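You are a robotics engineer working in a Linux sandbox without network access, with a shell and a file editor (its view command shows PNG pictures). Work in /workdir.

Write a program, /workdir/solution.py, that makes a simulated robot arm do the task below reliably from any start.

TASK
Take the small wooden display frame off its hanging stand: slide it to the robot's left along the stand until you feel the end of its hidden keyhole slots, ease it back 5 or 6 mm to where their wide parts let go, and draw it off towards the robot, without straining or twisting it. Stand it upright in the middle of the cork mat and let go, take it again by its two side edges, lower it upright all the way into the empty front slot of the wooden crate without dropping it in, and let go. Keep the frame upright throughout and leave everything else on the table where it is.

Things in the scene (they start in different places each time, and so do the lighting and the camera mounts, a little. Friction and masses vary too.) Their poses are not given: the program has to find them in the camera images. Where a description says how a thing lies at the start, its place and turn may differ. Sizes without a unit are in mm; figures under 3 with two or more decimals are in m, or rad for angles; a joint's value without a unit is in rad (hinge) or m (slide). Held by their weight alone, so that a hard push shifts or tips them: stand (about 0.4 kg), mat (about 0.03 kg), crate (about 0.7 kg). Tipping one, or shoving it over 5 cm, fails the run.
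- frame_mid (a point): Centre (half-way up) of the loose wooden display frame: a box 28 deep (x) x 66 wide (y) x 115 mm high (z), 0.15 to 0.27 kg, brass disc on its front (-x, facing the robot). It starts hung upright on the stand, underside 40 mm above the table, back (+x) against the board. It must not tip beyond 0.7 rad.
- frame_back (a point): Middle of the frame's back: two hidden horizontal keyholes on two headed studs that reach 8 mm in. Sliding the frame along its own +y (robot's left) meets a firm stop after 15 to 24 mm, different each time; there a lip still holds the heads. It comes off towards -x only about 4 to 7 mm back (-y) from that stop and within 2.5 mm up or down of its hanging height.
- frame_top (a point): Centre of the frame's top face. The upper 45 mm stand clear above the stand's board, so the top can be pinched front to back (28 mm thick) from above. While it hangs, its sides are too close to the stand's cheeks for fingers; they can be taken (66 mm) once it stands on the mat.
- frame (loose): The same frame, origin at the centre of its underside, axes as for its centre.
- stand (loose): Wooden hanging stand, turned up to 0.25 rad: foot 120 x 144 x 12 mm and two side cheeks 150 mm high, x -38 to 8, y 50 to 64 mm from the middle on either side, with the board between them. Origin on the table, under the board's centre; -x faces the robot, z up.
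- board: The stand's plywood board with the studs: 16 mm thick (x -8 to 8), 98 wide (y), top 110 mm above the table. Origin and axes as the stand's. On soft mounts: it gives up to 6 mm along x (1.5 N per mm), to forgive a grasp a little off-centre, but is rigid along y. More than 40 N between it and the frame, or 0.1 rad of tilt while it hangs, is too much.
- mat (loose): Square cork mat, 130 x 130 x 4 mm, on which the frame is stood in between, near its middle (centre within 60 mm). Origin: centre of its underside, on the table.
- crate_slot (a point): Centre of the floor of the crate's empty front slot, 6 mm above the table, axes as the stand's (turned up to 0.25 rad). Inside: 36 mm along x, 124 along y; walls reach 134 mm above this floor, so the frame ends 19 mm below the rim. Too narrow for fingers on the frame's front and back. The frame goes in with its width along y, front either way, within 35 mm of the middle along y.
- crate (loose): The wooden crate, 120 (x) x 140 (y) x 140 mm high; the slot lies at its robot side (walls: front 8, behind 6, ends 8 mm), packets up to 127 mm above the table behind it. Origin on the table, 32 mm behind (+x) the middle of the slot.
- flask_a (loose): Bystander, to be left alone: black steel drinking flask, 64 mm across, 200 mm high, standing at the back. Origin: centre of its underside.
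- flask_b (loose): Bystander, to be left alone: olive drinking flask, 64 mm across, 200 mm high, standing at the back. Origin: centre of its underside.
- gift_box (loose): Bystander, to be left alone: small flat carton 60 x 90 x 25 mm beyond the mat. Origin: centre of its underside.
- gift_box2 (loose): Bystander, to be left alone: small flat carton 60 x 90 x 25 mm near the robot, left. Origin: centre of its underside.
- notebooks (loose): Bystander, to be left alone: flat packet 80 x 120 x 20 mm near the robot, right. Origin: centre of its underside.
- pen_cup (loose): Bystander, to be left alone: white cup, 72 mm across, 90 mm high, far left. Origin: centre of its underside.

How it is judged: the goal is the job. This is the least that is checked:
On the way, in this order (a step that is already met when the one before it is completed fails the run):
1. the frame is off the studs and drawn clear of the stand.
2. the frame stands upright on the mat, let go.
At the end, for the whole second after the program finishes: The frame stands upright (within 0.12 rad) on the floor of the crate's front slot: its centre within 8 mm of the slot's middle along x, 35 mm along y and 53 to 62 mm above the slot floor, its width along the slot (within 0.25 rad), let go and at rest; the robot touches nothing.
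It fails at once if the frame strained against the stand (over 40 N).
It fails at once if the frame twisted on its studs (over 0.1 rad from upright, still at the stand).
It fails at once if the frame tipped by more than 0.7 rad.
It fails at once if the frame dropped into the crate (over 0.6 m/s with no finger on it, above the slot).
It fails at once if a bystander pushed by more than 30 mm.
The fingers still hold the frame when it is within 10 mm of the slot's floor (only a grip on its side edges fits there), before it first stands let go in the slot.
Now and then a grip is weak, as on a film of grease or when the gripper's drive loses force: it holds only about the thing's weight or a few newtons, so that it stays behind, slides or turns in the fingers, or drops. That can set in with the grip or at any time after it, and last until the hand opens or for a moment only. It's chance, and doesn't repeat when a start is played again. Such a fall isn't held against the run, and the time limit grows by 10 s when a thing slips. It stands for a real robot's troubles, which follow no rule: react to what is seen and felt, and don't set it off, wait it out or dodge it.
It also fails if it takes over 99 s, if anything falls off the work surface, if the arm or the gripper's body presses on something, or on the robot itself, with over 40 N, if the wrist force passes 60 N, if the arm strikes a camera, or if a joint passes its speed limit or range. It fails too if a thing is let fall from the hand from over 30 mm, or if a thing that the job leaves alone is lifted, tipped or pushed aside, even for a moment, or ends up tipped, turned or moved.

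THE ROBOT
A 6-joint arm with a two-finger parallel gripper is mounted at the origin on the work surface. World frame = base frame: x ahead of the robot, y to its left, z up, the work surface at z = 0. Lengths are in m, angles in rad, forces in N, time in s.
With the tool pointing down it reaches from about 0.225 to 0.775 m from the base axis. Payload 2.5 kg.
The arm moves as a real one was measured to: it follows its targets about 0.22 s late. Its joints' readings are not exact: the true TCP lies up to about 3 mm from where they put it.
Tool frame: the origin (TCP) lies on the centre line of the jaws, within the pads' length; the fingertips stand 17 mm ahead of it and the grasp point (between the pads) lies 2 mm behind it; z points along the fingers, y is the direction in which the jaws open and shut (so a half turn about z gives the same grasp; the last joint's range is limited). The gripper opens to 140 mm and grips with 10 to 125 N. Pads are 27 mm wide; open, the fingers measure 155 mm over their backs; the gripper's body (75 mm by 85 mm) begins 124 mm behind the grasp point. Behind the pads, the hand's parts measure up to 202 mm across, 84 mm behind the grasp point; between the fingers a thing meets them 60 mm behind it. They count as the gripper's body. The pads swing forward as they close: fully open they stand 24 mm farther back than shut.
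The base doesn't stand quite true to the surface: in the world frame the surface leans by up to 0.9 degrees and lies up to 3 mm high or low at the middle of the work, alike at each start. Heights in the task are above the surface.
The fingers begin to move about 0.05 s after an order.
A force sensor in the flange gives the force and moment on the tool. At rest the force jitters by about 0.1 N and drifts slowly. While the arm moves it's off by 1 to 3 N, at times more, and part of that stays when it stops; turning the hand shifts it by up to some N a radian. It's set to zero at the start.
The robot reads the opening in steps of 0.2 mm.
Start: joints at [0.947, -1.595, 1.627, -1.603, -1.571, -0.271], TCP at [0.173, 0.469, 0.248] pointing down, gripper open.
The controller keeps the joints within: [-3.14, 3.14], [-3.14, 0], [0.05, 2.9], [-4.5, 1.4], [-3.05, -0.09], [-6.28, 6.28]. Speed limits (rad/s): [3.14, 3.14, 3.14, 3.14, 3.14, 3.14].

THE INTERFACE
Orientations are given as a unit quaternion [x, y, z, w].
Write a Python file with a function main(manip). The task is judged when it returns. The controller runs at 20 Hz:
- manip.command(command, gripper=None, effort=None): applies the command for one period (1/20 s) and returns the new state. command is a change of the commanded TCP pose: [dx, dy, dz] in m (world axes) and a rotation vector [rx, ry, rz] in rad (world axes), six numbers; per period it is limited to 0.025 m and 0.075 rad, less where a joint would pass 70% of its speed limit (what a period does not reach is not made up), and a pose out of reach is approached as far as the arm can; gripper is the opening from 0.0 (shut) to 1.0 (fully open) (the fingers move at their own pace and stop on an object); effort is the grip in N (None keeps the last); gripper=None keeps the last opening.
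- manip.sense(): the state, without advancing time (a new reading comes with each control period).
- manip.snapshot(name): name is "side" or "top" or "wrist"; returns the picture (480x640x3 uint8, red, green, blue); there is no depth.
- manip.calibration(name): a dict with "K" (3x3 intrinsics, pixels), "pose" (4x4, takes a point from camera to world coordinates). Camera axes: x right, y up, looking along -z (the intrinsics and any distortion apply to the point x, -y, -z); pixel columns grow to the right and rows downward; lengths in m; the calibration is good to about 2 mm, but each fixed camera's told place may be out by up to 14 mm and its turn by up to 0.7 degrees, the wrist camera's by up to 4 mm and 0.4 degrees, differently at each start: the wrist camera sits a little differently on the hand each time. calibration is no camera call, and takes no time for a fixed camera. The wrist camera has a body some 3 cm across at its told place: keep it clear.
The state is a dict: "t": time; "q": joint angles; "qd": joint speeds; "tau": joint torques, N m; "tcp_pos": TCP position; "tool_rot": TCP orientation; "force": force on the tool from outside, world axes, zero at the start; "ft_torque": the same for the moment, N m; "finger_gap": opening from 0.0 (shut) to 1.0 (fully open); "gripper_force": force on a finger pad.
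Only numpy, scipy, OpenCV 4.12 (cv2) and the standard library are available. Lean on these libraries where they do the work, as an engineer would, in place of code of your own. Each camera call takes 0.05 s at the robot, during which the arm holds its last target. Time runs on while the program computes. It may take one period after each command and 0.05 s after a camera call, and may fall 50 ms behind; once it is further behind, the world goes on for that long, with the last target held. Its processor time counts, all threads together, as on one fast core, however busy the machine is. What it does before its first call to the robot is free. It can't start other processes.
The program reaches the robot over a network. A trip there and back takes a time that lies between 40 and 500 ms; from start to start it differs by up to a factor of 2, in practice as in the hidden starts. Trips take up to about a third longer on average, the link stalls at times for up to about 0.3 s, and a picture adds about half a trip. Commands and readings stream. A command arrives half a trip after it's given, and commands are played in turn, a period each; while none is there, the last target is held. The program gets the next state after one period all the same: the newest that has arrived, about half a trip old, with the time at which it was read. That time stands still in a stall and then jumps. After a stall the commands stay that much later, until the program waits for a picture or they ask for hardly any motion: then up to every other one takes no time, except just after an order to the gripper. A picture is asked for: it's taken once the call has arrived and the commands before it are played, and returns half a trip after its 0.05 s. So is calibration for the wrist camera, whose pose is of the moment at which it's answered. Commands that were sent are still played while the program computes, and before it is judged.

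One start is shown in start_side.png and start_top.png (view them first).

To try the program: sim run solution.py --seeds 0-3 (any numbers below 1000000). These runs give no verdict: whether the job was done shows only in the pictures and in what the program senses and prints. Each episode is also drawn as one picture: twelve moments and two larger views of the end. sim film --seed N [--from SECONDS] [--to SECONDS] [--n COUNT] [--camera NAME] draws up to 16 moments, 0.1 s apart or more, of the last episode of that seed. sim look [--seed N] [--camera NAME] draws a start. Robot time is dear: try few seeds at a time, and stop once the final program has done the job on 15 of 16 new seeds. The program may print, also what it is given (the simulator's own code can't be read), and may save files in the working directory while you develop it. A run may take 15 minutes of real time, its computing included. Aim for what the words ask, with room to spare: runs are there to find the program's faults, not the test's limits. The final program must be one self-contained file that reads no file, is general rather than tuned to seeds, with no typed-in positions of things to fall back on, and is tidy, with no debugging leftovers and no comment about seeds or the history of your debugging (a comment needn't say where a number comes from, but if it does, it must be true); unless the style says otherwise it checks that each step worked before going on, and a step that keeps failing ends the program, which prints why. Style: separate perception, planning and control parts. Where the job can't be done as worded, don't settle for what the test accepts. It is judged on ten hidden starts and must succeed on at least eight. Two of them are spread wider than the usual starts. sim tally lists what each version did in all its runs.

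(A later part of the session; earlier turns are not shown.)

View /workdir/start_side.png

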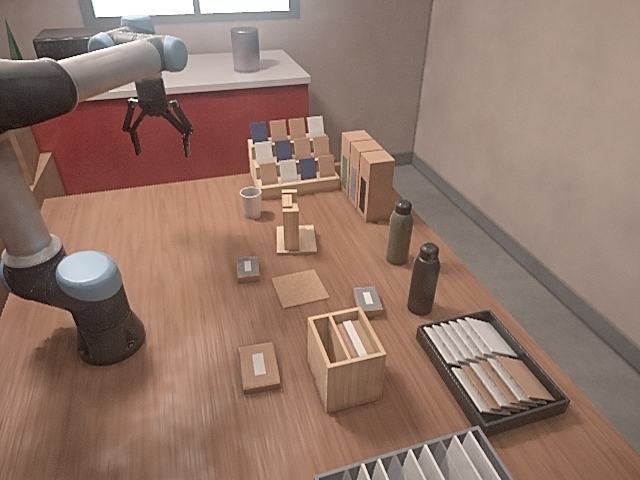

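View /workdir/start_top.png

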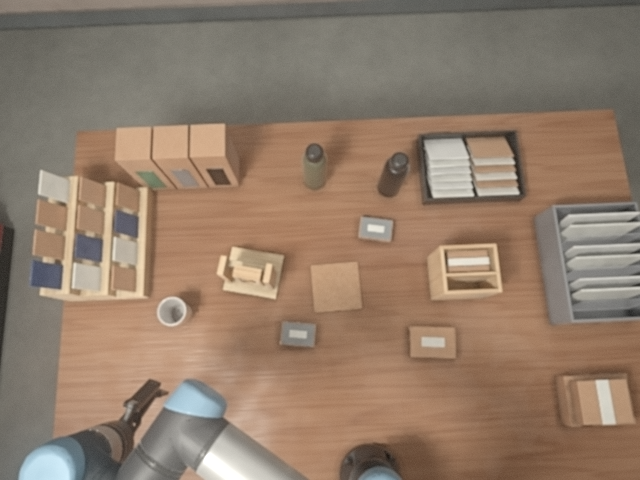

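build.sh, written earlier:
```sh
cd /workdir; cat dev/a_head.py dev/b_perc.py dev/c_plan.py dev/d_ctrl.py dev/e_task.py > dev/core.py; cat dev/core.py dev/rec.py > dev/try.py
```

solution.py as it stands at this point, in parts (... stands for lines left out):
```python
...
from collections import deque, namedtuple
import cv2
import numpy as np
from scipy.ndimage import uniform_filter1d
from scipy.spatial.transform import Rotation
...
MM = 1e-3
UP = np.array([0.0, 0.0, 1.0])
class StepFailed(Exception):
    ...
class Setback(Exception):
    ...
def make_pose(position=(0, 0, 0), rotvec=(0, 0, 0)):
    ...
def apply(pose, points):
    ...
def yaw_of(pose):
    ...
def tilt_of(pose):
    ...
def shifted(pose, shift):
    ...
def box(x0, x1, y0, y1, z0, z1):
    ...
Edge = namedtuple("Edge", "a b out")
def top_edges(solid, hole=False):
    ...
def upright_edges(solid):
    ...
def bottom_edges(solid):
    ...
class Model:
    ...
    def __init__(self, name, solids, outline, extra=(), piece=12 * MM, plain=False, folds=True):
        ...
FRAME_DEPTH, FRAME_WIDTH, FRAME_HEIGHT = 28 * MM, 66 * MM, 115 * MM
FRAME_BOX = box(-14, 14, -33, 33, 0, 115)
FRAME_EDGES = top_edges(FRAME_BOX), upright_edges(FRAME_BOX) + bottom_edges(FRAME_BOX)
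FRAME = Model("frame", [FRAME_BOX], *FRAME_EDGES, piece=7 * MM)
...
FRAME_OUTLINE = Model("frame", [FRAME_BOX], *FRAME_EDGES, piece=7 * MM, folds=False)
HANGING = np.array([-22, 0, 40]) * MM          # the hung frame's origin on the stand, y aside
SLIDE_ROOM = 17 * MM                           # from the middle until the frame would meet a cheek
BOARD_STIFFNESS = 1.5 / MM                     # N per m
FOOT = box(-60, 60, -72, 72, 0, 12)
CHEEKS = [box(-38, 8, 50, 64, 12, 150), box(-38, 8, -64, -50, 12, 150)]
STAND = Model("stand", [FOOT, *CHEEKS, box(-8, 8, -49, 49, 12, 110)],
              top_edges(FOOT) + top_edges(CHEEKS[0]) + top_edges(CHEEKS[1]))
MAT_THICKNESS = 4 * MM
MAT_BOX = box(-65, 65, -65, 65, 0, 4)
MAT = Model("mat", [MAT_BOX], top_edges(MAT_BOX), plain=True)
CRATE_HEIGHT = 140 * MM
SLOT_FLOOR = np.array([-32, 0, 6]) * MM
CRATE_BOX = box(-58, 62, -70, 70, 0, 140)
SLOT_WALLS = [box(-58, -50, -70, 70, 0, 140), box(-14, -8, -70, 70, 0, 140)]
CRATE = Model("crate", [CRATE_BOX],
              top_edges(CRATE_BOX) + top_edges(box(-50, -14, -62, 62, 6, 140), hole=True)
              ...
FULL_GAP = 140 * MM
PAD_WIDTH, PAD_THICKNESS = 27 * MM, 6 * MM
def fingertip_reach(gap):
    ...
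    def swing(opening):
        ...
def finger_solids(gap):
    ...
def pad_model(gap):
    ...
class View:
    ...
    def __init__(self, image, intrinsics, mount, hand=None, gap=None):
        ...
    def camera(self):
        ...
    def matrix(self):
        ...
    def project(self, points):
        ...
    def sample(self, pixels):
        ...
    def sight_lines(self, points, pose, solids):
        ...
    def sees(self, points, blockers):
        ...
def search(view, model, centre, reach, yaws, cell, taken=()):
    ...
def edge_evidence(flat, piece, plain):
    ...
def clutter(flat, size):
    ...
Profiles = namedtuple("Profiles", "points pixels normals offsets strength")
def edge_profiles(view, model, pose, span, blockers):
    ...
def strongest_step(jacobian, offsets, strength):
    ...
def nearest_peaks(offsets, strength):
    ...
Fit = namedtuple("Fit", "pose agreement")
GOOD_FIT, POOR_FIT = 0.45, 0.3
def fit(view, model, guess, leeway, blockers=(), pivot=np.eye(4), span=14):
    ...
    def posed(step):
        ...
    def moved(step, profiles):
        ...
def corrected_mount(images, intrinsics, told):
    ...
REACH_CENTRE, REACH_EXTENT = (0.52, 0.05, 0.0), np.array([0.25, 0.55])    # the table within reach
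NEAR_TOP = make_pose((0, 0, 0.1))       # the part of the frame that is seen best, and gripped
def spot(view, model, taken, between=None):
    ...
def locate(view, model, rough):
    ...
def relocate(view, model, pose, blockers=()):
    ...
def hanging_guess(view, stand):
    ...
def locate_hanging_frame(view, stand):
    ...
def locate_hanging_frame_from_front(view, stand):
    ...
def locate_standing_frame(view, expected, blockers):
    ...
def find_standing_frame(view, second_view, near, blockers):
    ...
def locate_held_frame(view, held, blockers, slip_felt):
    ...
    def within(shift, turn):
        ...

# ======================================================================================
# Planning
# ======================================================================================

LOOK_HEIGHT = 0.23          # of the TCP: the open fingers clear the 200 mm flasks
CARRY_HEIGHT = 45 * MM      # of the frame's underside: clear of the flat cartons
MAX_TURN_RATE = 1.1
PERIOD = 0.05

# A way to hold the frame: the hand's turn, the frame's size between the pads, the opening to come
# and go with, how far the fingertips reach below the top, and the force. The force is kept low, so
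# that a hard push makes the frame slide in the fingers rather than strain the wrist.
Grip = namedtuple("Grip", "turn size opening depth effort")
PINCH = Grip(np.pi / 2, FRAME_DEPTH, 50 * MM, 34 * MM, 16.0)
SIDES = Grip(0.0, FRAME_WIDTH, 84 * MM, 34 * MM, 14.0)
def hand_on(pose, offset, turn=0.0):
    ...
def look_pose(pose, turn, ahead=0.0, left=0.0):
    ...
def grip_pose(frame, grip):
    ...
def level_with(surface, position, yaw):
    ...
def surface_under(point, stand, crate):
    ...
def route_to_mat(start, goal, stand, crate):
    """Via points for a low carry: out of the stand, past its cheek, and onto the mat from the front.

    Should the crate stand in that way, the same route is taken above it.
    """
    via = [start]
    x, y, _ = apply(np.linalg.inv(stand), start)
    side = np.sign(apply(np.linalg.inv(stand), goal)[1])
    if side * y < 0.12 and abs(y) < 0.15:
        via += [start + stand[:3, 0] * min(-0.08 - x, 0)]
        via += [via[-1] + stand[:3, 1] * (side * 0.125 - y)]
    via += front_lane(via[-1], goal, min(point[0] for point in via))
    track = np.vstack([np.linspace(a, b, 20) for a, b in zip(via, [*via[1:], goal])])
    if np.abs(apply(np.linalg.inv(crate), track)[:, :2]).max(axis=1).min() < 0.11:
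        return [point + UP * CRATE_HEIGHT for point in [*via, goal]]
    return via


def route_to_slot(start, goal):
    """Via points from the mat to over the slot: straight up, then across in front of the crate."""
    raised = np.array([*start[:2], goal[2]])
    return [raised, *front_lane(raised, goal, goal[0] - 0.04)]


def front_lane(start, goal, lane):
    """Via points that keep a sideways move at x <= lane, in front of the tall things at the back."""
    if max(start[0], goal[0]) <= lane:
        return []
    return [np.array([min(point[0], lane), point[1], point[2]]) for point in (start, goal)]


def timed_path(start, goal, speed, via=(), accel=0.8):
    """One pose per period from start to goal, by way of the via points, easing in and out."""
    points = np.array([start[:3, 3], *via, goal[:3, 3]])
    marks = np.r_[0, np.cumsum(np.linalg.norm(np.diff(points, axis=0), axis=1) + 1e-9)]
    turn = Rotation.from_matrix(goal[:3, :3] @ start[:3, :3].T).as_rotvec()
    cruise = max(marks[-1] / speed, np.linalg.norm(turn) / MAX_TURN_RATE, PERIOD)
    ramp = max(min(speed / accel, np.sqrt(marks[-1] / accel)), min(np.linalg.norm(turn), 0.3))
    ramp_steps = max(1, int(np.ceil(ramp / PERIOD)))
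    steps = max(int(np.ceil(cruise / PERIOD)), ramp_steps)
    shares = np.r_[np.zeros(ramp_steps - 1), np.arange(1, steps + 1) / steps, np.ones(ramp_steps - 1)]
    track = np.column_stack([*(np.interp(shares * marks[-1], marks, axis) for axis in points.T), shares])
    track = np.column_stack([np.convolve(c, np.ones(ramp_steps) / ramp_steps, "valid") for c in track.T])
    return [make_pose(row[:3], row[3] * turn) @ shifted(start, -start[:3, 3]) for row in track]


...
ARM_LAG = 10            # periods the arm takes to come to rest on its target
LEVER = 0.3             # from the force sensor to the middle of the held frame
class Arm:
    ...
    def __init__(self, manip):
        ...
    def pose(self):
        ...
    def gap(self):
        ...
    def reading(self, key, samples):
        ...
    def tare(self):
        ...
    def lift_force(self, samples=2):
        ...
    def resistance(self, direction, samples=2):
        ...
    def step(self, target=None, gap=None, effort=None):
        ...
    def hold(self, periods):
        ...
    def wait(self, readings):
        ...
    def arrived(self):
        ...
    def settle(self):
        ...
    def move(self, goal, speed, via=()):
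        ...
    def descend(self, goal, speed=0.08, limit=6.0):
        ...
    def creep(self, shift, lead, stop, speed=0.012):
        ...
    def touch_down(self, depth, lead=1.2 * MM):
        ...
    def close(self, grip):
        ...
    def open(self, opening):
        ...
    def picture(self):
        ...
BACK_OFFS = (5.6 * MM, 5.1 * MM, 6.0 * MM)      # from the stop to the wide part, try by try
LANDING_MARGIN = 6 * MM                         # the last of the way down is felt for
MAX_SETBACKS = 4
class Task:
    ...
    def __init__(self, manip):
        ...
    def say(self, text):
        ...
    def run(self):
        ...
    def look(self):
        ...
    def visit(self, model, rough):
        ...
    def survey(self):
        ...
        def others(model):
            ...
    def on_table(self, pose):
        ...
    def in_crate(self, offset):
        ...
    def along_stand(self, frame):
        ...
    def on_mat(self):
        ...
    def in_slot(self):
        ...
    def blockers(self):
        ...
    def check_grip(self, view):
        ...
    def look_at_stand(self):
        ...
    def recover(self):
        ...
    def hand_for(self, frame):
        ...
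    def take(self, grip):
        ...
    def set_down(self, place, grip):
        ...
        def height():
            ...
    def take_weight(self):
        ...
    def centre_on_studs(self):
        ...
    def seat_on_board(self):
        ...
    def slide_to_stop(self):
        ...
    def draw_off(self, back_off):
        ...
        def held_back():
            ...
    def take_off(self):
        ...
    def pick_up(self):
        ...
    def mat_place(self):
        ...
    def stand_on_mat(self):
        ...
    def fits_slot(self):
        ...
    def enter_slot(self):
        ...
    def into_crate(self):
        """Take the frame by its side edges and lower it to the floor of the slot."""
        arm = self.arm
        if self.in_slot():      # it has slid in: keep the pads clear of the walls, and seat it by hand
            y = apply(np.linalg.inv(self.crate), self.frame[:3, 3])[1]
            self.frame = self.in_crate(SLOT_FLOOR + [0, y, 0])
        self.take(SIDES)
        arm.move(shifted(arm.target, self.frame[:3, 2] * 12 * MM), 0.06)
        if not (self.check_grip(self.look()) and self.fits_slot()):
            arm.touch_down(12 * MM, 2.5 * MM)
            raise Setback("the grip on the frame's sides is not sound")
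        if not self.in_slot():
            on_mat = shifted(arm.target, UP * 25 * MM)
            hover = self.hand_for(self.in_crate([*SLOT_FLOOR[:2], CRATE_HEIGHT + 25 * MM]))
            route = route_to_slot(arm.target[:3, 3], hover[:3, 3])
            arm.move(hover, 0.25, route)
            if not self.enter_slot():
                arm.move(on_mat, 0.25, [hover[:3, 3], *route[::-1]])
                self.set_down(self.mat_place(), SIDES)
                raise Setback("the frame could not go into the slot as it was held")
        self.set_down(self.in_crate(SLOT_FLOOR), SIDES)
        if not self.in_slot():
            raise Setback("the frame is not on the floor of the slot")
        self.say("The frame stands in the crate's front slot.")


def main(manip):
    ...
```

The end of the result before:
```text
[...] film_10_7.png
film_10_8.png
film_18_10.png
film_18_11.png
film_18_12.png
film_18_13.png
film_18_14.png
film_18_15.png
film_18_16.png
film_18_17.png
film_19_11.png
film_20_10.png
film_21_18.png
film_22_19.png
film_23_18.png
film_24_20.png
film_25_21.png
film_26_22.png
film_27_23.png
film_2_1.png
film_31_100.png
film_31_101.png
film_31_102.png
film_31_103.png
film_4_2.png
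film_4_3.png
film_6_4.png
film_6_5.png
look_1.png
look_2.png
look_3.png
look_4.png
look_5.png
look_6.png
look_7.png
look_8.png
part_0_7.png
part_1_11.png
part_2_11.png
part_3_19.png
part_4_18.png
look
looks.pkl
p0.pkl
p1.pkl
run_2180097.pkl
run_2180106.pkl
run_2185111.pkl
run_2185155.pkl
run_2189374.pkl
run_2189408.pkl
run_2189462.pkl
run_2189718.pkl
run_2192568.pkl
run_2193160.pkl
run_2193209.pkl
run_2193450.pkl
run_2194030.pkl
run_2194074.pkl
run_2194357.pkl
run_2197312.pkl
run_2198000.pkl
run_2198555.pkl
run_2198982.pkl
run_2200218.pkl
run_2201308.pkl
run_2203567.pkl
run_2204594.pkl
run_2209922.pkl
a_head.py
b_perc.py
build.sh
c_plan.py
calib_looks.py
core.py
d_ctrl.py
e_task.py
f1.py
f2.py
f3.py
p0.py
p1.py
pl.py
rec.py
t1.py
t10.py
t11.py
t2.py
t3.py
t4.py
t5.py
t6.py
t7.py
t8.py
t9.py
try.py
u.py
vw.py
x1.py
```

```bash
cd /workdir && ls data/look | head -60; cat > /tmp/mon.py <<'E'
import cv2,glob,numpy as np
fs=sorted(glob.glob('data/look/*top*'))[:40] or sorted(glob.glob('data/look/*.png'))[:40]
print(len(fs))
ims=[]
for f in fs:
    im=cv2.imread(f); h,w=im.shape[:2]
    ims.append(cv2.resize(im[int(h*.2):int(h*.75),int(w*.12):int(w*.88)],(390,212)))
while len(ims)%5: ims.append(ims[0]*0)
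cv2.imwrite('m.png',np.vstack([np.hstack(ims[i:i+5]) for i in range(0,len(ims),5)]))
E
python3 /tmp/mon.py
```

View /workdir/m.png

```text
top_1.png
top_10.png
top_11.png
top_12.png
top_13.png
top_14.png
top_15.png
top_16.png
top_17.png
top_18.png
top_19.png
top_2.png
top_20.png
top_21.png
top_22.png
top_23.png
top_24.png
top_25.png
top_26.png
top_27.png
top_28.png
top_29.png
top_3.png
top_30.png
top_31.png
top_32.png
top_33.png
top_34.png
top_35.png
top_36.png
top_37.png
top_38.png
top_39.png
top_4.png
top_40.png
top_41.png
top_42.png
top_43.png
top_44.png
top_45.png
top_46.png
top_47.png
top_48.png
top_49.png
top_5.png
top_6.png
40
```

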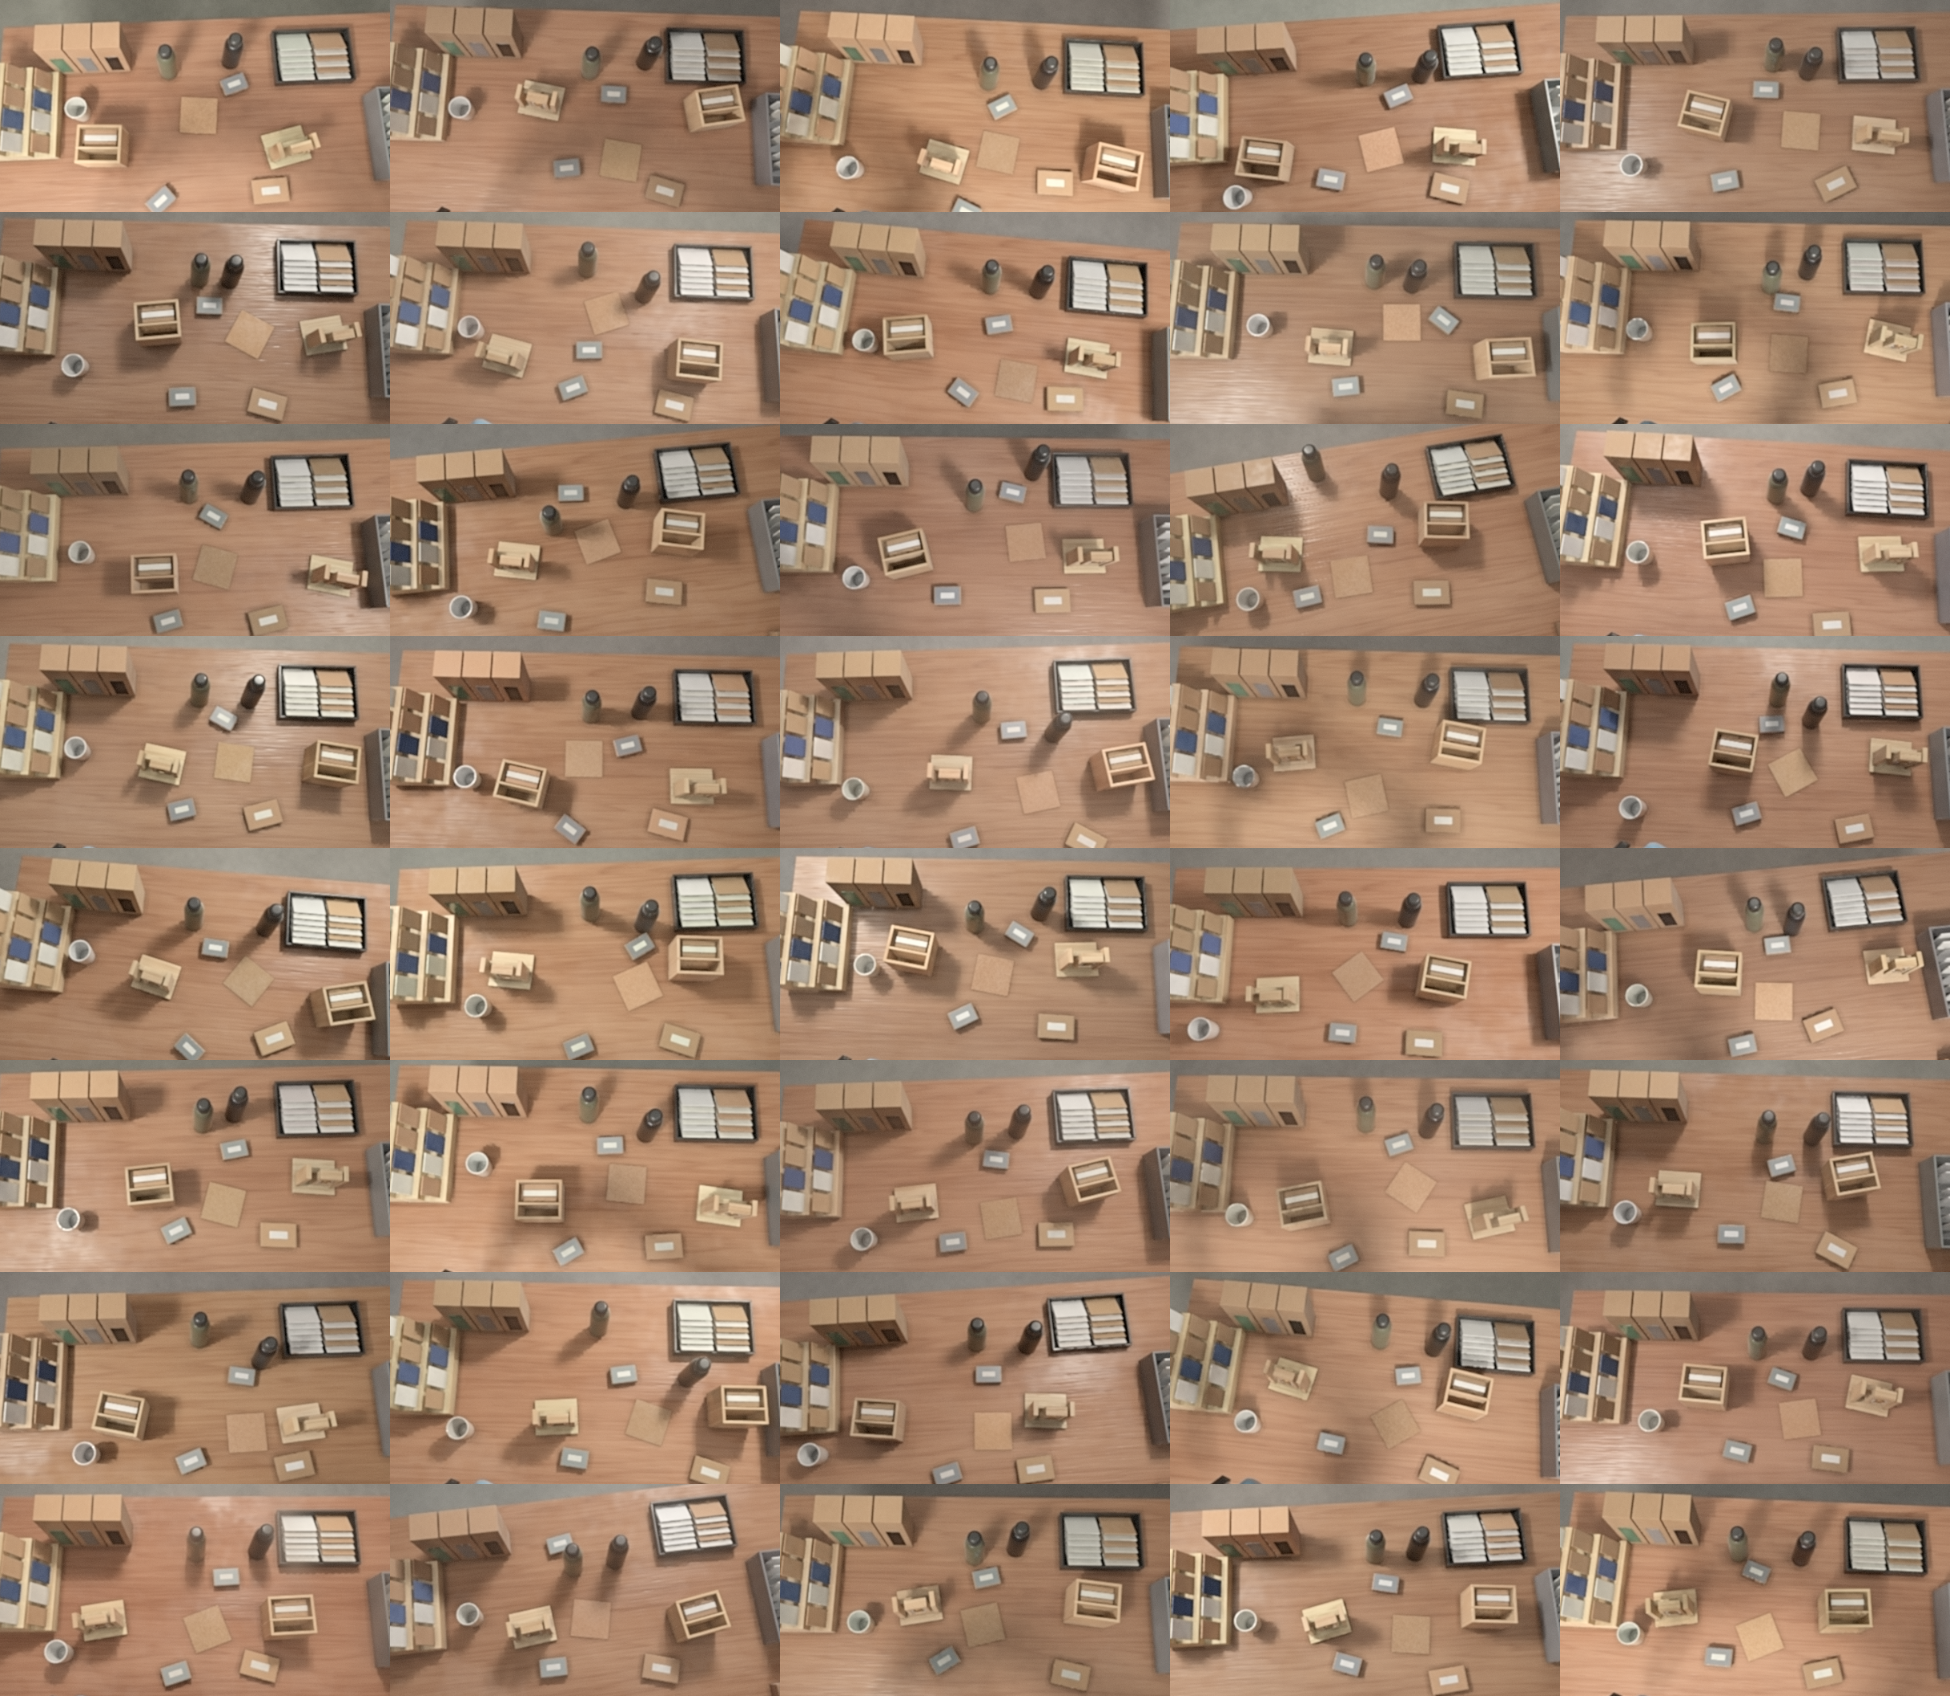

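```bash
cd /workdir && python3 - <<'E'
p='dev/c_plan.py'; s=open(p).read()
old=s[s.index("def route_to_slot"):s.index("def timed_path")]
new='''def route_to_slot(start, goal):
    """Via points from the mat to the hover over the slot: straight up, and across above the flasks."""
    height = goal[2] + FLASK_CLEARANCE - HOVER_HEIGHT
    return [np.array([*start[:2], height]), np.array([goal[0] - 0.04, goal[1], height])]


'''
s=s.replace(old,new)
s=s.replace('''    via += front_lane(via[-1], goal, min(point[0] for point in via))
''','''    lane = min(point[0] for point in via)       # sideways moves keep in front of the flasks
    if max(via[-1][0], goal[0]) > lane:
        via += [np.array([min(point[0], lane), *point[1:]]) for point in (via[-1], goal)]
''')
s=s.replace('''MAX_TURN_RATE = 1.1
''','''HOVER_HEIGHT = 165 * MM     # of its underside, for a last look at the slot
FLASK_CLEARANCE = 215 * MM  # of its underside, on the way there
MAX_TURN_RATE = 1.1
''')
open(p,'w').write(s)
p='dev/e_task.py'; s=open(p).read()
s=s.replace("CRATE_HEIGHT + 25 * MM]","HOVER_HEIGHT]")
open(p,'w').write(s)
E
sh dev/build.sh; grep -n "front_lane\|HOVER" solution.py
cp dev/try.py dev/f2.py; cat >> dev/f2.py <<'E'
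FAULTS=[dict(grip=g,when=lambda d,t:np.hypot(*d[:2])>.1 and d[2]<.045 and FAULTS[0].get('high') or (d[2]>.1 and FAULTS[0].update(high=1)),n=5,gap=3) for g in (2,)]
E
sim run dev/f2.py --seeds 100 2>&1 | tail -60
```

```text
497:HOVER_HEIGHT = 165 * MM     # of its underside, for a last look at the slot
562:    height = goal[2] + FLASK_CLEARANCE - HOVER_HEIGHT
1122:            hover = self.hand_for(self.in_crate([*SLOT_FLOOR[:2], HOVER_HEIGHT]))
seed 100: ran (50.79 s, 0.82 s of it while the program computed)
  peaks (forces smoothed over 0.04 s; joint_speed as a share of its limit): {'wrist_N': 20.63, 'joint_speed': 0.38}
  printed:
           mount [-0.3  2.7  0.2][0.0006 0.0018 0.0044] 1.00
           crate [ 512.9 -172.2    3.9][-0.0045  0.0009  0.2133] 0.95
           mat [525.1  31.2  -1.8][-0.0005 -0.003   0.0688] 1.00
           stand [500.8 409.1  -1.4][-0.0099 -0.0015 -0.2201] 0.97
           hanging [-23.3  -5.1  39.9][-0.0003 -0.0015  0.0002] 1.00
    [  8.0 s] Found the stand with the frame, the mat and the crate.
           board -0.38
           stop 13.83 1.64
           on stand [-22.4  11.6  40.2][-0.0029  0.0008  0.0035]
           backed 0.03 0.11
    [ 20.4 s] The frame is off the studs.
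           in hand [-0.2 -0.4 -1.9][ 0.0044 -0.0052  0.    ] 0.84 False
           down at [-0.0069  0.0479 -1.5345]
           stands [ 0.3  0.6 -2. ][ 0.     -0.      0.0048] 0.64
    [ 30.8 s] The frame stands on the mat.
           in hand [-0.1  0.   0.4][0.0002 0.0004 0.0015] 0.78 False
           in hand [ 0.1 -0.3  0.3][-0.0033 -0.0014  0.0009] 0.77 False
       INJECT 41.45
           in hand [ 3.5  0.7 -9.2][0.0001 0.0008 0.0006] 0.83 True
           down at [ 3.9244  1.0402 -0.5564]
           stands [3.4 0.5 0.9][-0.0015 -0.0006 -0.0113] 1.00
    [ 49.4 s] The frame stands in the crate's front slot.
    end t=49.4 /workdir/data/run_2212912.pkl
seed 100 drawn, picture: /workdir/pics/film_32_100.png
1 run
```

```bash
cd /workdir && sim run solution.py --seeds 104-111 2>&1 | tail -100
```

```text
seed 104: ran (59.63 s, 1.57 s of it while the program computed)
  peaks (forces smoothed over 0.04 s; joint_speed as a share of its limit): {'wrist_N': 14.14, 'joint_speed': 0.36}
  printed:
    [  9.2 s] Found the stand with the frame, the mat and the crate.
    [ 23.6 s] The frame is off the studs.
    [ 32.6 s] The frame stands on the mat.
    [ 38.2 s] Setback: the grip on the frame's sides is not sound.
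    [ 58.3 s] The frame stands in the crate's front slot.
seed 105: ran (49.27 s, 1.63 s of it while the program computed)
  peaks (forces smoothed over 0.04 s; joint_speed as a share of its limit): {'wrist_N': 14.49, 'joint_speed': 0.42}
  printed:
    [  9.7 s] Found the stand with the frame, the mat and the crate.
    [ 23.0 s] The frame is off the studs.
    [ 32.3 s] The frame stands on the mat.
    [ 47.9 s] The frame stands in the crate's front slot.
seed 106: ran (43.19 s, 2.12 s of it while the program computed)
  peaks (forces smoothed over 0.04 s; joint_speed as a share of its limit): {'wrist_N': 12.2, 'joint_speed': 0.53}
  printed:
    [  9.1 s] Found the stand with the frame, the mat and the crate.
    [ 23.5 s] The frame is off the studs.
    [ 32.9 s] The frame stands on the mat.
    [ 37.7 s] Setback: the grip on the frame's sides is not sound.
    Stopped: the frame has fallen over or is lost.
seed 107: ran (47.5 s, 1.77 s of it while the program computed)
  peaks (forces smoothed over 0.04 s; joint_speed as a share of its limit): {'wrist_N': 13.76, 'joint_speed': 0.4}
  printed:
    [  9.5 s] Found the stand with the frame, the mat and the crate.
    [ 22.6 s] The frame is off the studs.
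    [ 31.0 s] The frame stands on the mat.
    [ 46.2 s] The frame stands in the crate's front slot.
seed 108: ran (47.03 s, 0.76 s of it while the program computed)
  peaks (forces smoothed over 0.04 s; joint_speed as a share of its limit): {'wrist_N': 14.6, 'joint_speed': 0.45}
  printed:
    [  8.5 s] Found the stand with the frame, the mat and the crate.
    [ 21.3 s] The frame is off the studs.
    [ 30.3 s] The frame stands on the mat.
    [ 45.7 s] The frame stands in the crate's front slot.
seed 109: ran (61.28 s, 1.23 s of it while the program computed)
  peaks (forces smoothed over 0.04 s; joint_speed as a share of its limit): {'wrist_N': 12.75, 'joint_speed': 0.57}
  printed:
    [  7.9 s] Found the stand with the frame, the mat and the crate.
    [ 15.7 s] Setback: the grip gave while sliding.
    [ 35.7 s] The frame is off the studs.
    [ 45.2 s] The frame stands on the mat.
    [ 59.9 s] The frame stands in the crate's front slot.
seed 110: ran (48.45 s, 0.47 s of it while the program computed)
  peaks (forces smoothed over 0.04 s; joint_speed as a share of its limit): {'wrist_N': 16.26, 'joint_speed': 0.55}
  printed:
    [  7.4 s] Found the stand with the frame, the mat and the crate.
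    [ 21.3 s] The frame is off the studs.
    [ 31.7 s] The frame stands on the mat.
    [ 47.1 s] The frame stands in the crate's front slot.
seed 111: ran (48.69 s, 0.72 s of it while the program computed)
  peaks (forces smoothed over 0.04 s; joint_speed as a share of its limit): {'wrist_N': 10.91, 'joint_speed': 0.39}
  printed:
    [  8.3 s] Found the stand with the frame, the mat and the crate.
    [ 22.0 s] The frame is off the studs.
    [ 32.5 s] The frame stands on the mat.
    [ 47.3 s] The frame stands in the crate's front slot.
seed 104 drawn, picture: /workdir/pics/film_40_104.png
seed 105 drawn, picture: /workdir/pics/film_40_105.png
seed 106 drawn, picture: /workdir/pics/film_40_106.png
seed 107 drawn, picture: /workdir/pics/film_40_107.png
seed 108 drawn, picture: /workdir/pics/film_40_108.png
seed 109 drawn, picture: /workdir/pics/film_40_109.png
seed 110 drawn, picture: /workdir/pics/film_40_110.png
seed 111 drawn, picture: /workdir/pics/film_40_111.png
8 run
```

View /workdir/pics/film_40_106.png

```bash
cd /workdir && sim film --seed 106 --from 32 --to 43.2 --n 16 --camera wrist; sim tally | tail -4
```

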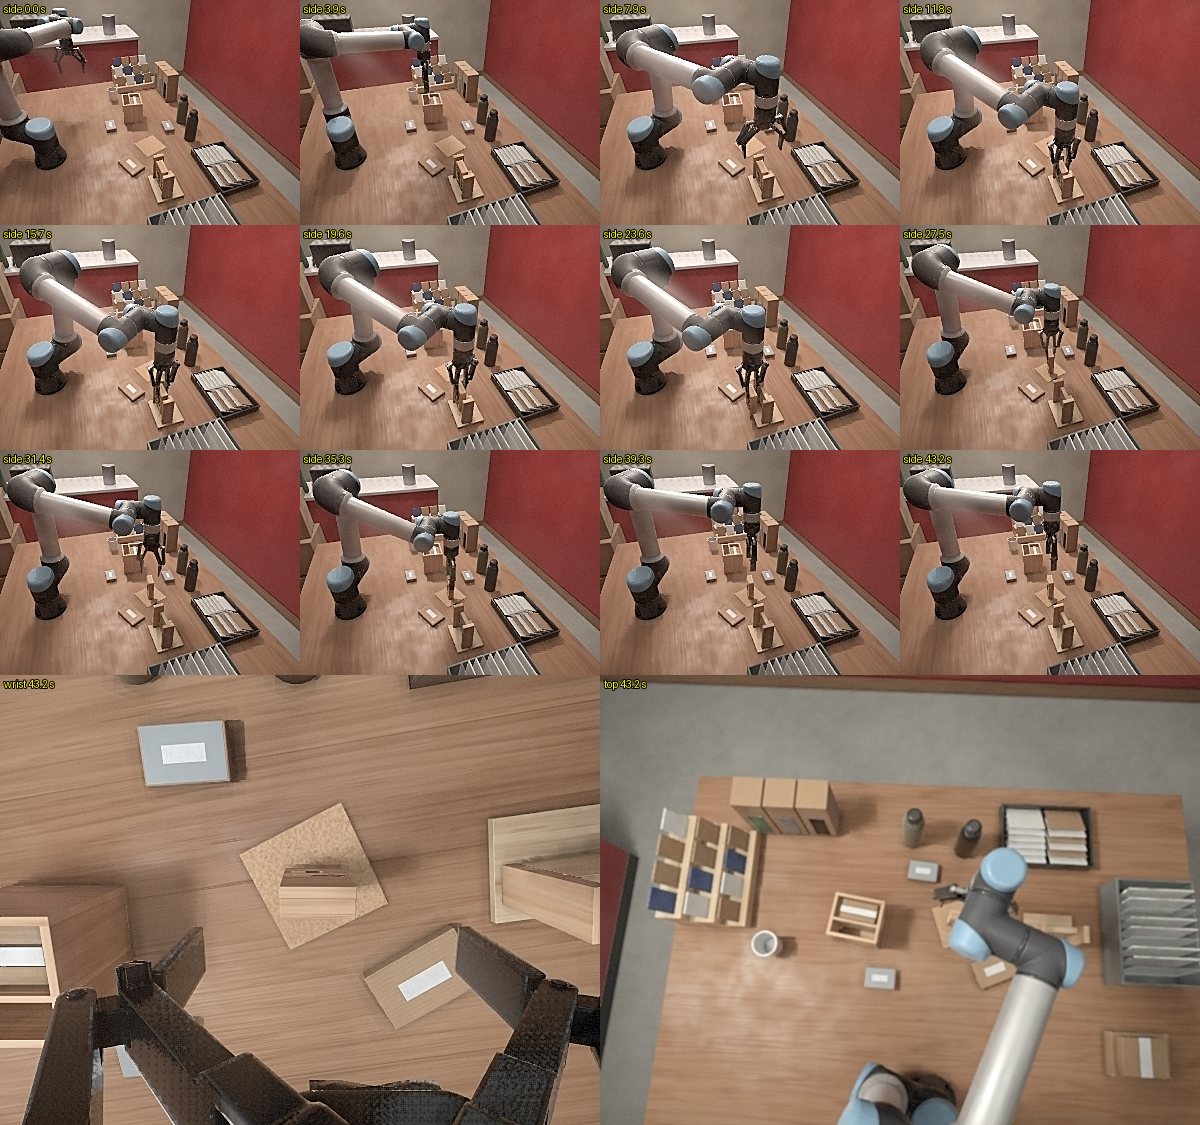

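```text
picture: /workdir/pics/part_5_106.png
version 15, dev/f2.py: 1 runs, on seeds 23; peak wrist force 18 N, highest fall 0 mm, largest shift of a thing to be left alone 0 mm
version 16, solution.py: 4 runs, on seeds 100-103; peak wrist force 19 N, highest fall 0 mm, largest shift of a thing to be left alone 0 mm
version 17, dev/f2.py: 1 runs, on seeds 100; peak wrist force 21 N, highest fall 11 mm, largest shift of a thing to be left alone 0 mm
version 18, solution.py as it stands: 8 runs, on seeds 104-111; peak wrist force 16 N, highest fall 0 mm, largest shift of a thing to be left alone 0 mm
```

View /workdir/pics/part_5_106.png

```bash
cd /workdir && sim run dev/try.py --seeds 106 2>&1 | tail -60; cat dev/vw.py dev/t11.py
```

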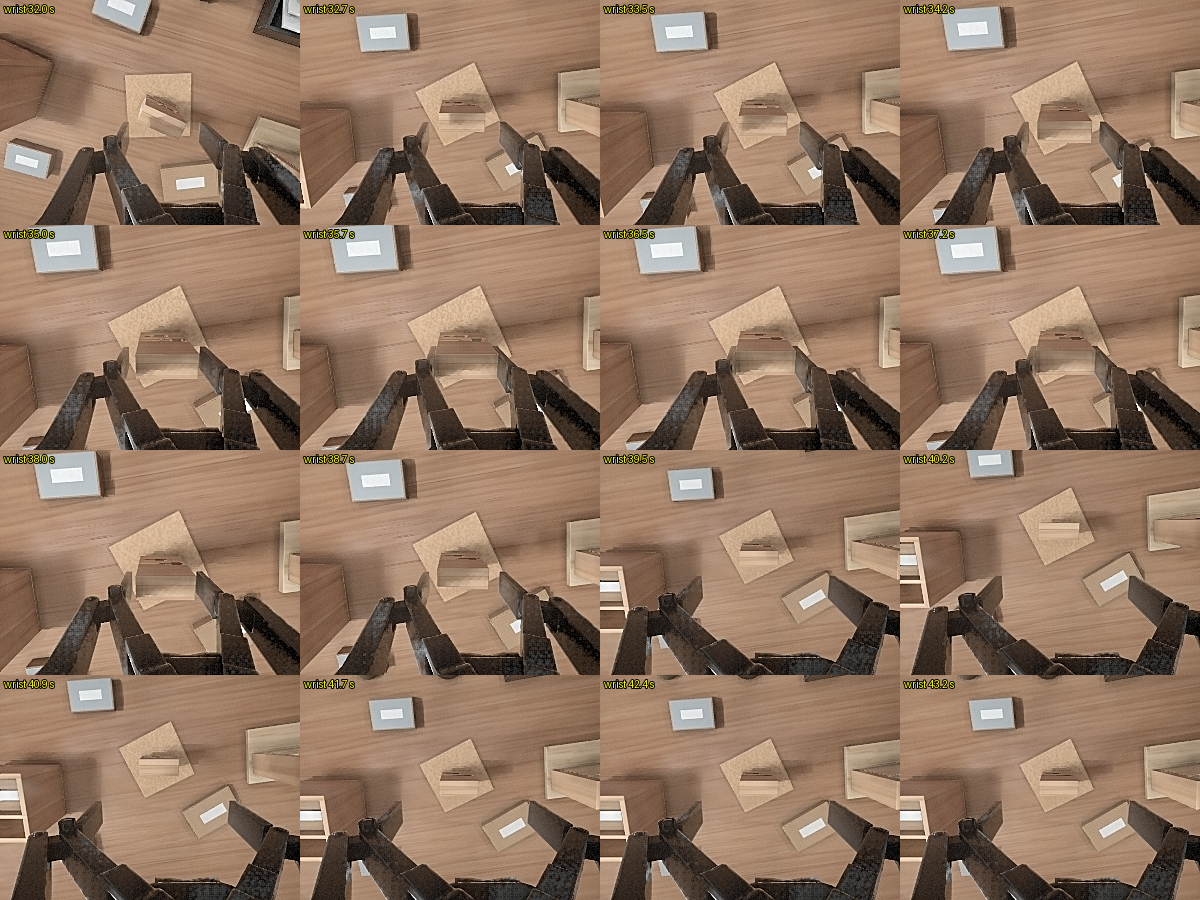

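```text
seed 106: ran (48.65 s, 0.83 s of it while the program computed)
  peaks (forces smoothed over 0.04 s; joint_speed as a share of its limit): {'wrist_N': 17.16, 'joint_speed': 0.53}
  printed:
           mount [-0.7  0.4 -1. ][0.0003 0.0013 0.0019] 1.00
           crate [496.  229.5  -0.1][ 0.0004 -0.0033 -0.149 ] 0.99
           mat [517.7 -69.8  -0.2][-0.0012 -0.0026  0.3186] 1.00
           stand [ 492.7 -345.3    7. ][-0.0092  0.0066 -0.0091] 0.93
           hanging [-22.2  -8.   40. ][ 0.0001 -0.0039 -0.0001] 0.54
    [  8.0 s] Found the stand with the frame, the mat and the crate.
           board -0.19
           stop 13.82 1.63
           on stand [-22.7  11.7  41. ][-0.0023  0.0013  0.0005]
           backed 0.12 0.31
    [ 22.1 s] The frame is off the studs.
           in hand [-0.1 -0.2 -1.2][ 0.0016 -0.0036  0.0005] 0.66 False
           down at [ 0.0346  0.0412 -0.0927]
           stands [ 0.5  0.3 -0. ][-0.     -0.0012 -0.0041] 0.64
    [ 31.6 s] The frame stands on the mat.
           in hand [ 0.4  0.3 -0.6][-0.0007  0.0004  0.0005] 0.74 False
           in hand [0.4 0.3 1. ][-0.0005 -0.0012  0.0004] 0.86 False
           down at [0.0346 0.0412 1.2252]
           stands [-1.2  0.1  1. ][-0.0001 -0.0004  0.0033] 0.98
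    [ 47.2 s] The frame stands in the crate's front slot.
    end t=47.2 /workdir/data/run_2215713.pkl
seed 106 drawn, picture: /workdir/pics/film_41_106.png
1 run
import sys; sys.path.insert(0,'dev')
from u import *
O=[]
idx=eval(sys.argv[1])
for f in sys.argv[2:]:
    D=pickle.load(open(f,'rb')); W=[p for p in D['pics'] if p[0]=='wrist']; print([round(p[2]['t'],1) for p in W])
    O.append(np.hstack([cv2.resize(W[i][1][140:380,240:470,::-1],None,fx=2.2,fy=2.2,interpolation=cv2.INTER_CUBIC) if i<len(W) else np.zeros((528,506,3),np.uint8) for i in idx]))
cv2.imwrite('m2.png',np.vstack(O))
import sys; sys.path.insert(0,'dev')
from u import *
S=[]
for f in sys.argv[1:]:
    D=pickle.load(open(f,'rb')); L=[s for _,_,s in D['log'] if s['gripper_force']>8]; t=[s['t'] for s in L]
    g=np.array([s['gripper_force'] for s in L]); p=np.array([s['finger_gap']<.3 for s in L]); g[p]-=g[p][2]; g[~p]-=g[~p][2]
    S.append((f,t,np.c_[np.clip(g,-2,1)*3,np.clip([s['force'][2] for s in L],-6,3)]))
plot(S,'m.png',W=1800,H=260)
```

```bash
cd /workdir && cat dev/u.py | head -40; cat > dev/t12.py <<'E'
import sys,glob,pickle; sys.path.insert(0,'.')
import numpy as np,cv2
from solution import *
def hp(s): return make_pose(s['tcp_pos'],Rotation.from_quat(s['tool_rot']).as_rotvec())
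out=[];pairs=[]
for f in sorted(glob.glob('data/run_*.pkl')):
    D=pickle.load(open(f,'rb')); W=[p for p in D['pics'] if p[0]=='wrist']
    if len(W)<5: continue
    c,s=D['cal']['wrist']; told=np.linalg.inv(hp(s))@c['pose']
    full=[p for p in W if p[2]['finger_gap']>.97]
    m=corrected_mount([p[1] for p in full[:3]],c['K'],told)
    print(f,'%.2f'%m.agreement,[(round(p[2]['t']),round(p[2]['finger_gap']*140),round(p[2]['tcp_pos'][2]*1e3)) for p in W[3:]])
    out.append((f,c['K'],m.pose,[(p[1],hp(p[2]),p[2]['finger_gap']*.14,p[2]['t']) for p in W]))
pickle.dump(out,open('data/views.pkl','wb'))
E
python3 dev/t12.py
```

```text
import numpy as np, cv2, pickle
np.set_printoptions(precision=4,suppress=True,linewidth=150)
def back(c,uv,z):
    K,T=c['K'],c['pose']; d=np.array([(uv[0]-K[0,2])/K[0,0],-(uv[1]-K[1,2])/K[1,1],-1]); d=T[:3,:3]@d
    return T[:3,3]+d*(z-T[2,3])/d[2]
def plot(series,path,W=1500,H=220):
    out=[]
    for name,t,Y in series:
        Y=np.asarray(Y,float).reshape(len(t),-1); t=np.asarray(t); im=np.full((H,W,3),255,np.uint8)
        lo,hi=Y.min(),Y.max(); hi=max(hi,lo+1e-6)
        X=60+(t-t.min())/(np.ptp(t)+1e-9)*(W-70)
        for k in range(int(np.ceil(t.min())),int(t.max())+1):
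            x=int(60+(k-t.min())/np.ptp(t)*(W-70)); cv2.line(im,(x,0),(x,H),(230,230,230)); cv2.putText(im,str(k),(x,H-2),0,.35,(0,0,0))
        for v in np.linspace(lo,hi,5):
            y=int(H-15-(v-lo)/(hi-lo)*(H-30)); cv2.line(im,(60,y),(W,y),(230,230,230)); cv2.putText(im,'%.3g'%v,(2,y),0,.4,(0,0,0))
        for j in range(Y.shape[1]):
            P=np.c_[X,H-15-(Y[:,j]-lo)/(hi-lo)*(H-30)].astype(np.int32); cv2.polylines(im,[P],False,[(0,0,220),(0,150,0),(220,0,0),(0,0,0),(200,0,200),(0,180,180)][j%6],1,cv2.LINE_AA)
        cv2.putText(im,name,(70,14),0,.5,(0,0,0)); out.append(im)
    cv2.imwrite(path,np.vstack(out))
def overlay(im,v,items,S=3,roi=None,matches=()):
    im=cv2.resize(im[...,::-1],None,fx=S,fy=S,interpolation=cv2.INTER_CUBIC)
    for model,pose in items:
        A=v.project(model.starts@pose[:3,:3].T+pose[:3,3]);B=v.project(model.ends@pose[:3,:3].T+pose[:3,3])
        for a,b in zip(A,B):
            a,b=a+.25*(b-a),a+.75*(b-a)
            cv2.line(im,tuple((((a+.5)*S-.5)*16).astype(int).tolist()),tuple((((b+.5)*S-.5)*16).astype(int).tolist()),(255,0,0),1,cv2.LINE_AA,4)
    if roi: im=im[roi[1]*S:roi[3]*S,roi[0]*S:roi[2]*S]
    return im
def load(f,G):
    D=pickle.load(open(f,'rb')); from scipy.spatial.transform import Rotation
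    P=lambda s:G['make_pose'](s['tcp_pos'],Rotation.from_quat(s['tool_rot']).as_rotvec())
    c,s=D['cal']['wrist']; told=np.linalg.inv(P(s))@c['pose']
    W=[p for p in D['pics'] if p[0]=='wrist']
    return D,told,[G['View'](im,c['K'],told,P(s),s['finger_gap']*.14) for _,im,s in W],[p[1] for p in W]
def rep(n,p,q=''):
    print(n,(p[:3,3]*1e3).round(1),cv2.Rodrigues(p[:3,:3])[0].ravel(),q)
def overlay2(im,v,G,items,S=3,roi=None):
    im=cv2.resize(im[...,::-1],None,fx=S,fy=S,interpolation=cv2.INTER_CUBIC)
    for model,pose,bl in items:
        P=G['edge_profiles'](v,model,pose,2,bl); sh,tr=G['nearest_peaks'](P.offsets,P.strength)
data/run_2180097.pkl 0.88 [(16, 26, 150), (18, 26, 150), (20, 26, 150), (22, 26, 150)]
data/run_2180106.pkl 1.00 [(16, 26, 139), (19, 26, 139), (21, 26, 139), (23, 26, 139)]
data/run_2185111.pkl 1.00 [(7, 140, 230), (7, 140, 230), (12, 27, 144), (18, 27, 140), (18, 27, 140), (22, 84, 168), (23, 84, 168), (26, 65, 112), (29, 65, 243)]
data/run_2185155.pkl 1.00 [(7, 140, 230), (8, 140, 230), (12, 27, 136), (18, 27, 138), (22, 84, 167), (22, 84, 167), (25, 65, 109), (28, 65, 249), (34, 84, 191)]
data/run_2189374.pkl 1.00 [(17, 27, 138), (23, 27, 145), (29, 84, 172), (33, 65, 110), (36, 65, 263), (43, 84, 176)]
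data/run_2189408.pkl 1.00 [(18, 27, 137), (27, 27, 144), (33, 84, 172), (36, 65, 111), (39, 65, 262), (47, 84, 175)]
data/run_2189462.pkl 0.74 [(17, 27, 144), (23, 27, 142), (29, 84, 171), (32, 65, 115), (35, 140, 230), (39, 65, 108), (42, 65, 255), (50, 84, 169)]
data/run_2189718.pkl 1.00 [(16, 27, 144), (23, 27, 146), (30, 84, 172), (33, 65, 112), (37, 65, 259), (46, 84, 166), (48, 84, 166), (50, 140, 230), (54, 65, 112), (58, 84, 170)]
data/run_2193160.pkl 1.00 [(17, 27, 141), (24, 27, 142), (30, 84, 171), (34, 66, 108), (37, 66, 254), (45, 84, 169)]
data/run_2193209.pkl 1.00 [(18, 27, 142), (24, 27, 143), (31, 84, 173), (34, 66, 110), (38, 66, 255), (46, 84, 170)]
data/run_2193450.pkl 1.00 [(17, 27, 142), (24, 27, 143), (30, 84, 173), (34, 66, 110), (37, 66, 256), (45, 84, 171)]
data/run_2194030.pkl 1.00 [(17, 27, 142), (23, 27, 143), (30, 84, 173), (33, 66, 110), (37, 66, 255), (44, 84, 170)]
data/run_2194074.pkl 1.00 [(18, 27, 135), (27, 27, 141), (33, 84, 171), (37, 66, 109), (41, 66, 261), (49, 84, 176)]
data/run_2194357.pkl 0.99 [(20, 27, 137), (27, 27, 143), (33, 84, 172), (37, 66, 107), (41, 66, 260), (49, 84, 176)]
data/run_2197312.pkl 1.00 [(17, 27, 139), (20, 140, 230), (33, 27, 142), (39, 27, 145), (46, 84, 175), (49, 66, 111), (53, 66, 264), (61, 84, 179)]
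data/run_2198000.pkl 1.00 [(18, 27, 140), (25, 27, 145), (32, 84, 175), (36, 66, 111), (39, 66, 263), (47, 84, 179)]
data/run_2198555.pkl 0.88 [(10, 140, 230), (12, 140, 223), (14, 140, 223), (18, 140, 230)]
data/run_2198982.pkl 1.00 [(16, 27, 145), (23, 140, 230), (26, 140, 230)]
data/run_2200218.pkl 1.00 [(18, 27, 144), (26, 140, 230), (35, 140, 230), (43, 140, 230), (46, 140, 230), (53, 140, 230), (62, 140, 230)]
data/run_2201308.pkl 1.00 [(17, 27, 144), (24, 27, 146), (30, 84, 176), (34, 66, 112), (38, 140, 258), (46, 140, 230), (55, 140, 230), (63, 140, 230), (72, 140, 230)]
data/run_2203567.pkl 1.00 [(19, 27, 137), (25, 27, 143), (31, 84, 172), (35, 66, 110), (37, 140, 262), (38, 140, 262), (43, 66, 110), (46, 66, 262), (69, 65, 129), (74, 84, 177)]
data/run_2204594.pkl 1.00 [(19, 140, 230), (38, 27, 147), (47, 27, 149), (56, 84, 175), (62, 66, 112), (65, 66, 259), (77, 84, 174)]
data/run_2209922.pkl 0.88 [(17, 140, 230), (31, 27, 140), (38, 27, 148), (45, 84, 174), (47, 140, 230), (48, 140, 230), (56, 27, 145), (63, 84, 174), (67, 66, 111), (70, 66, 263), (78, 84, 179)]
data/run_2212912.pkl 1.00 [(17, 27, 136), (25, 27, 144), (31, 84, 173), (35, 66, 109), (38, 66, 262), (48, 66, 111), (49, 84, 177)]
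data/run_2215713.pkl 1.00 [(18, 27, 145), (25, 27, 145), (32, 84, 175), (36, 66, 112), (39, 66, 259), (47, 84, 173)]
```

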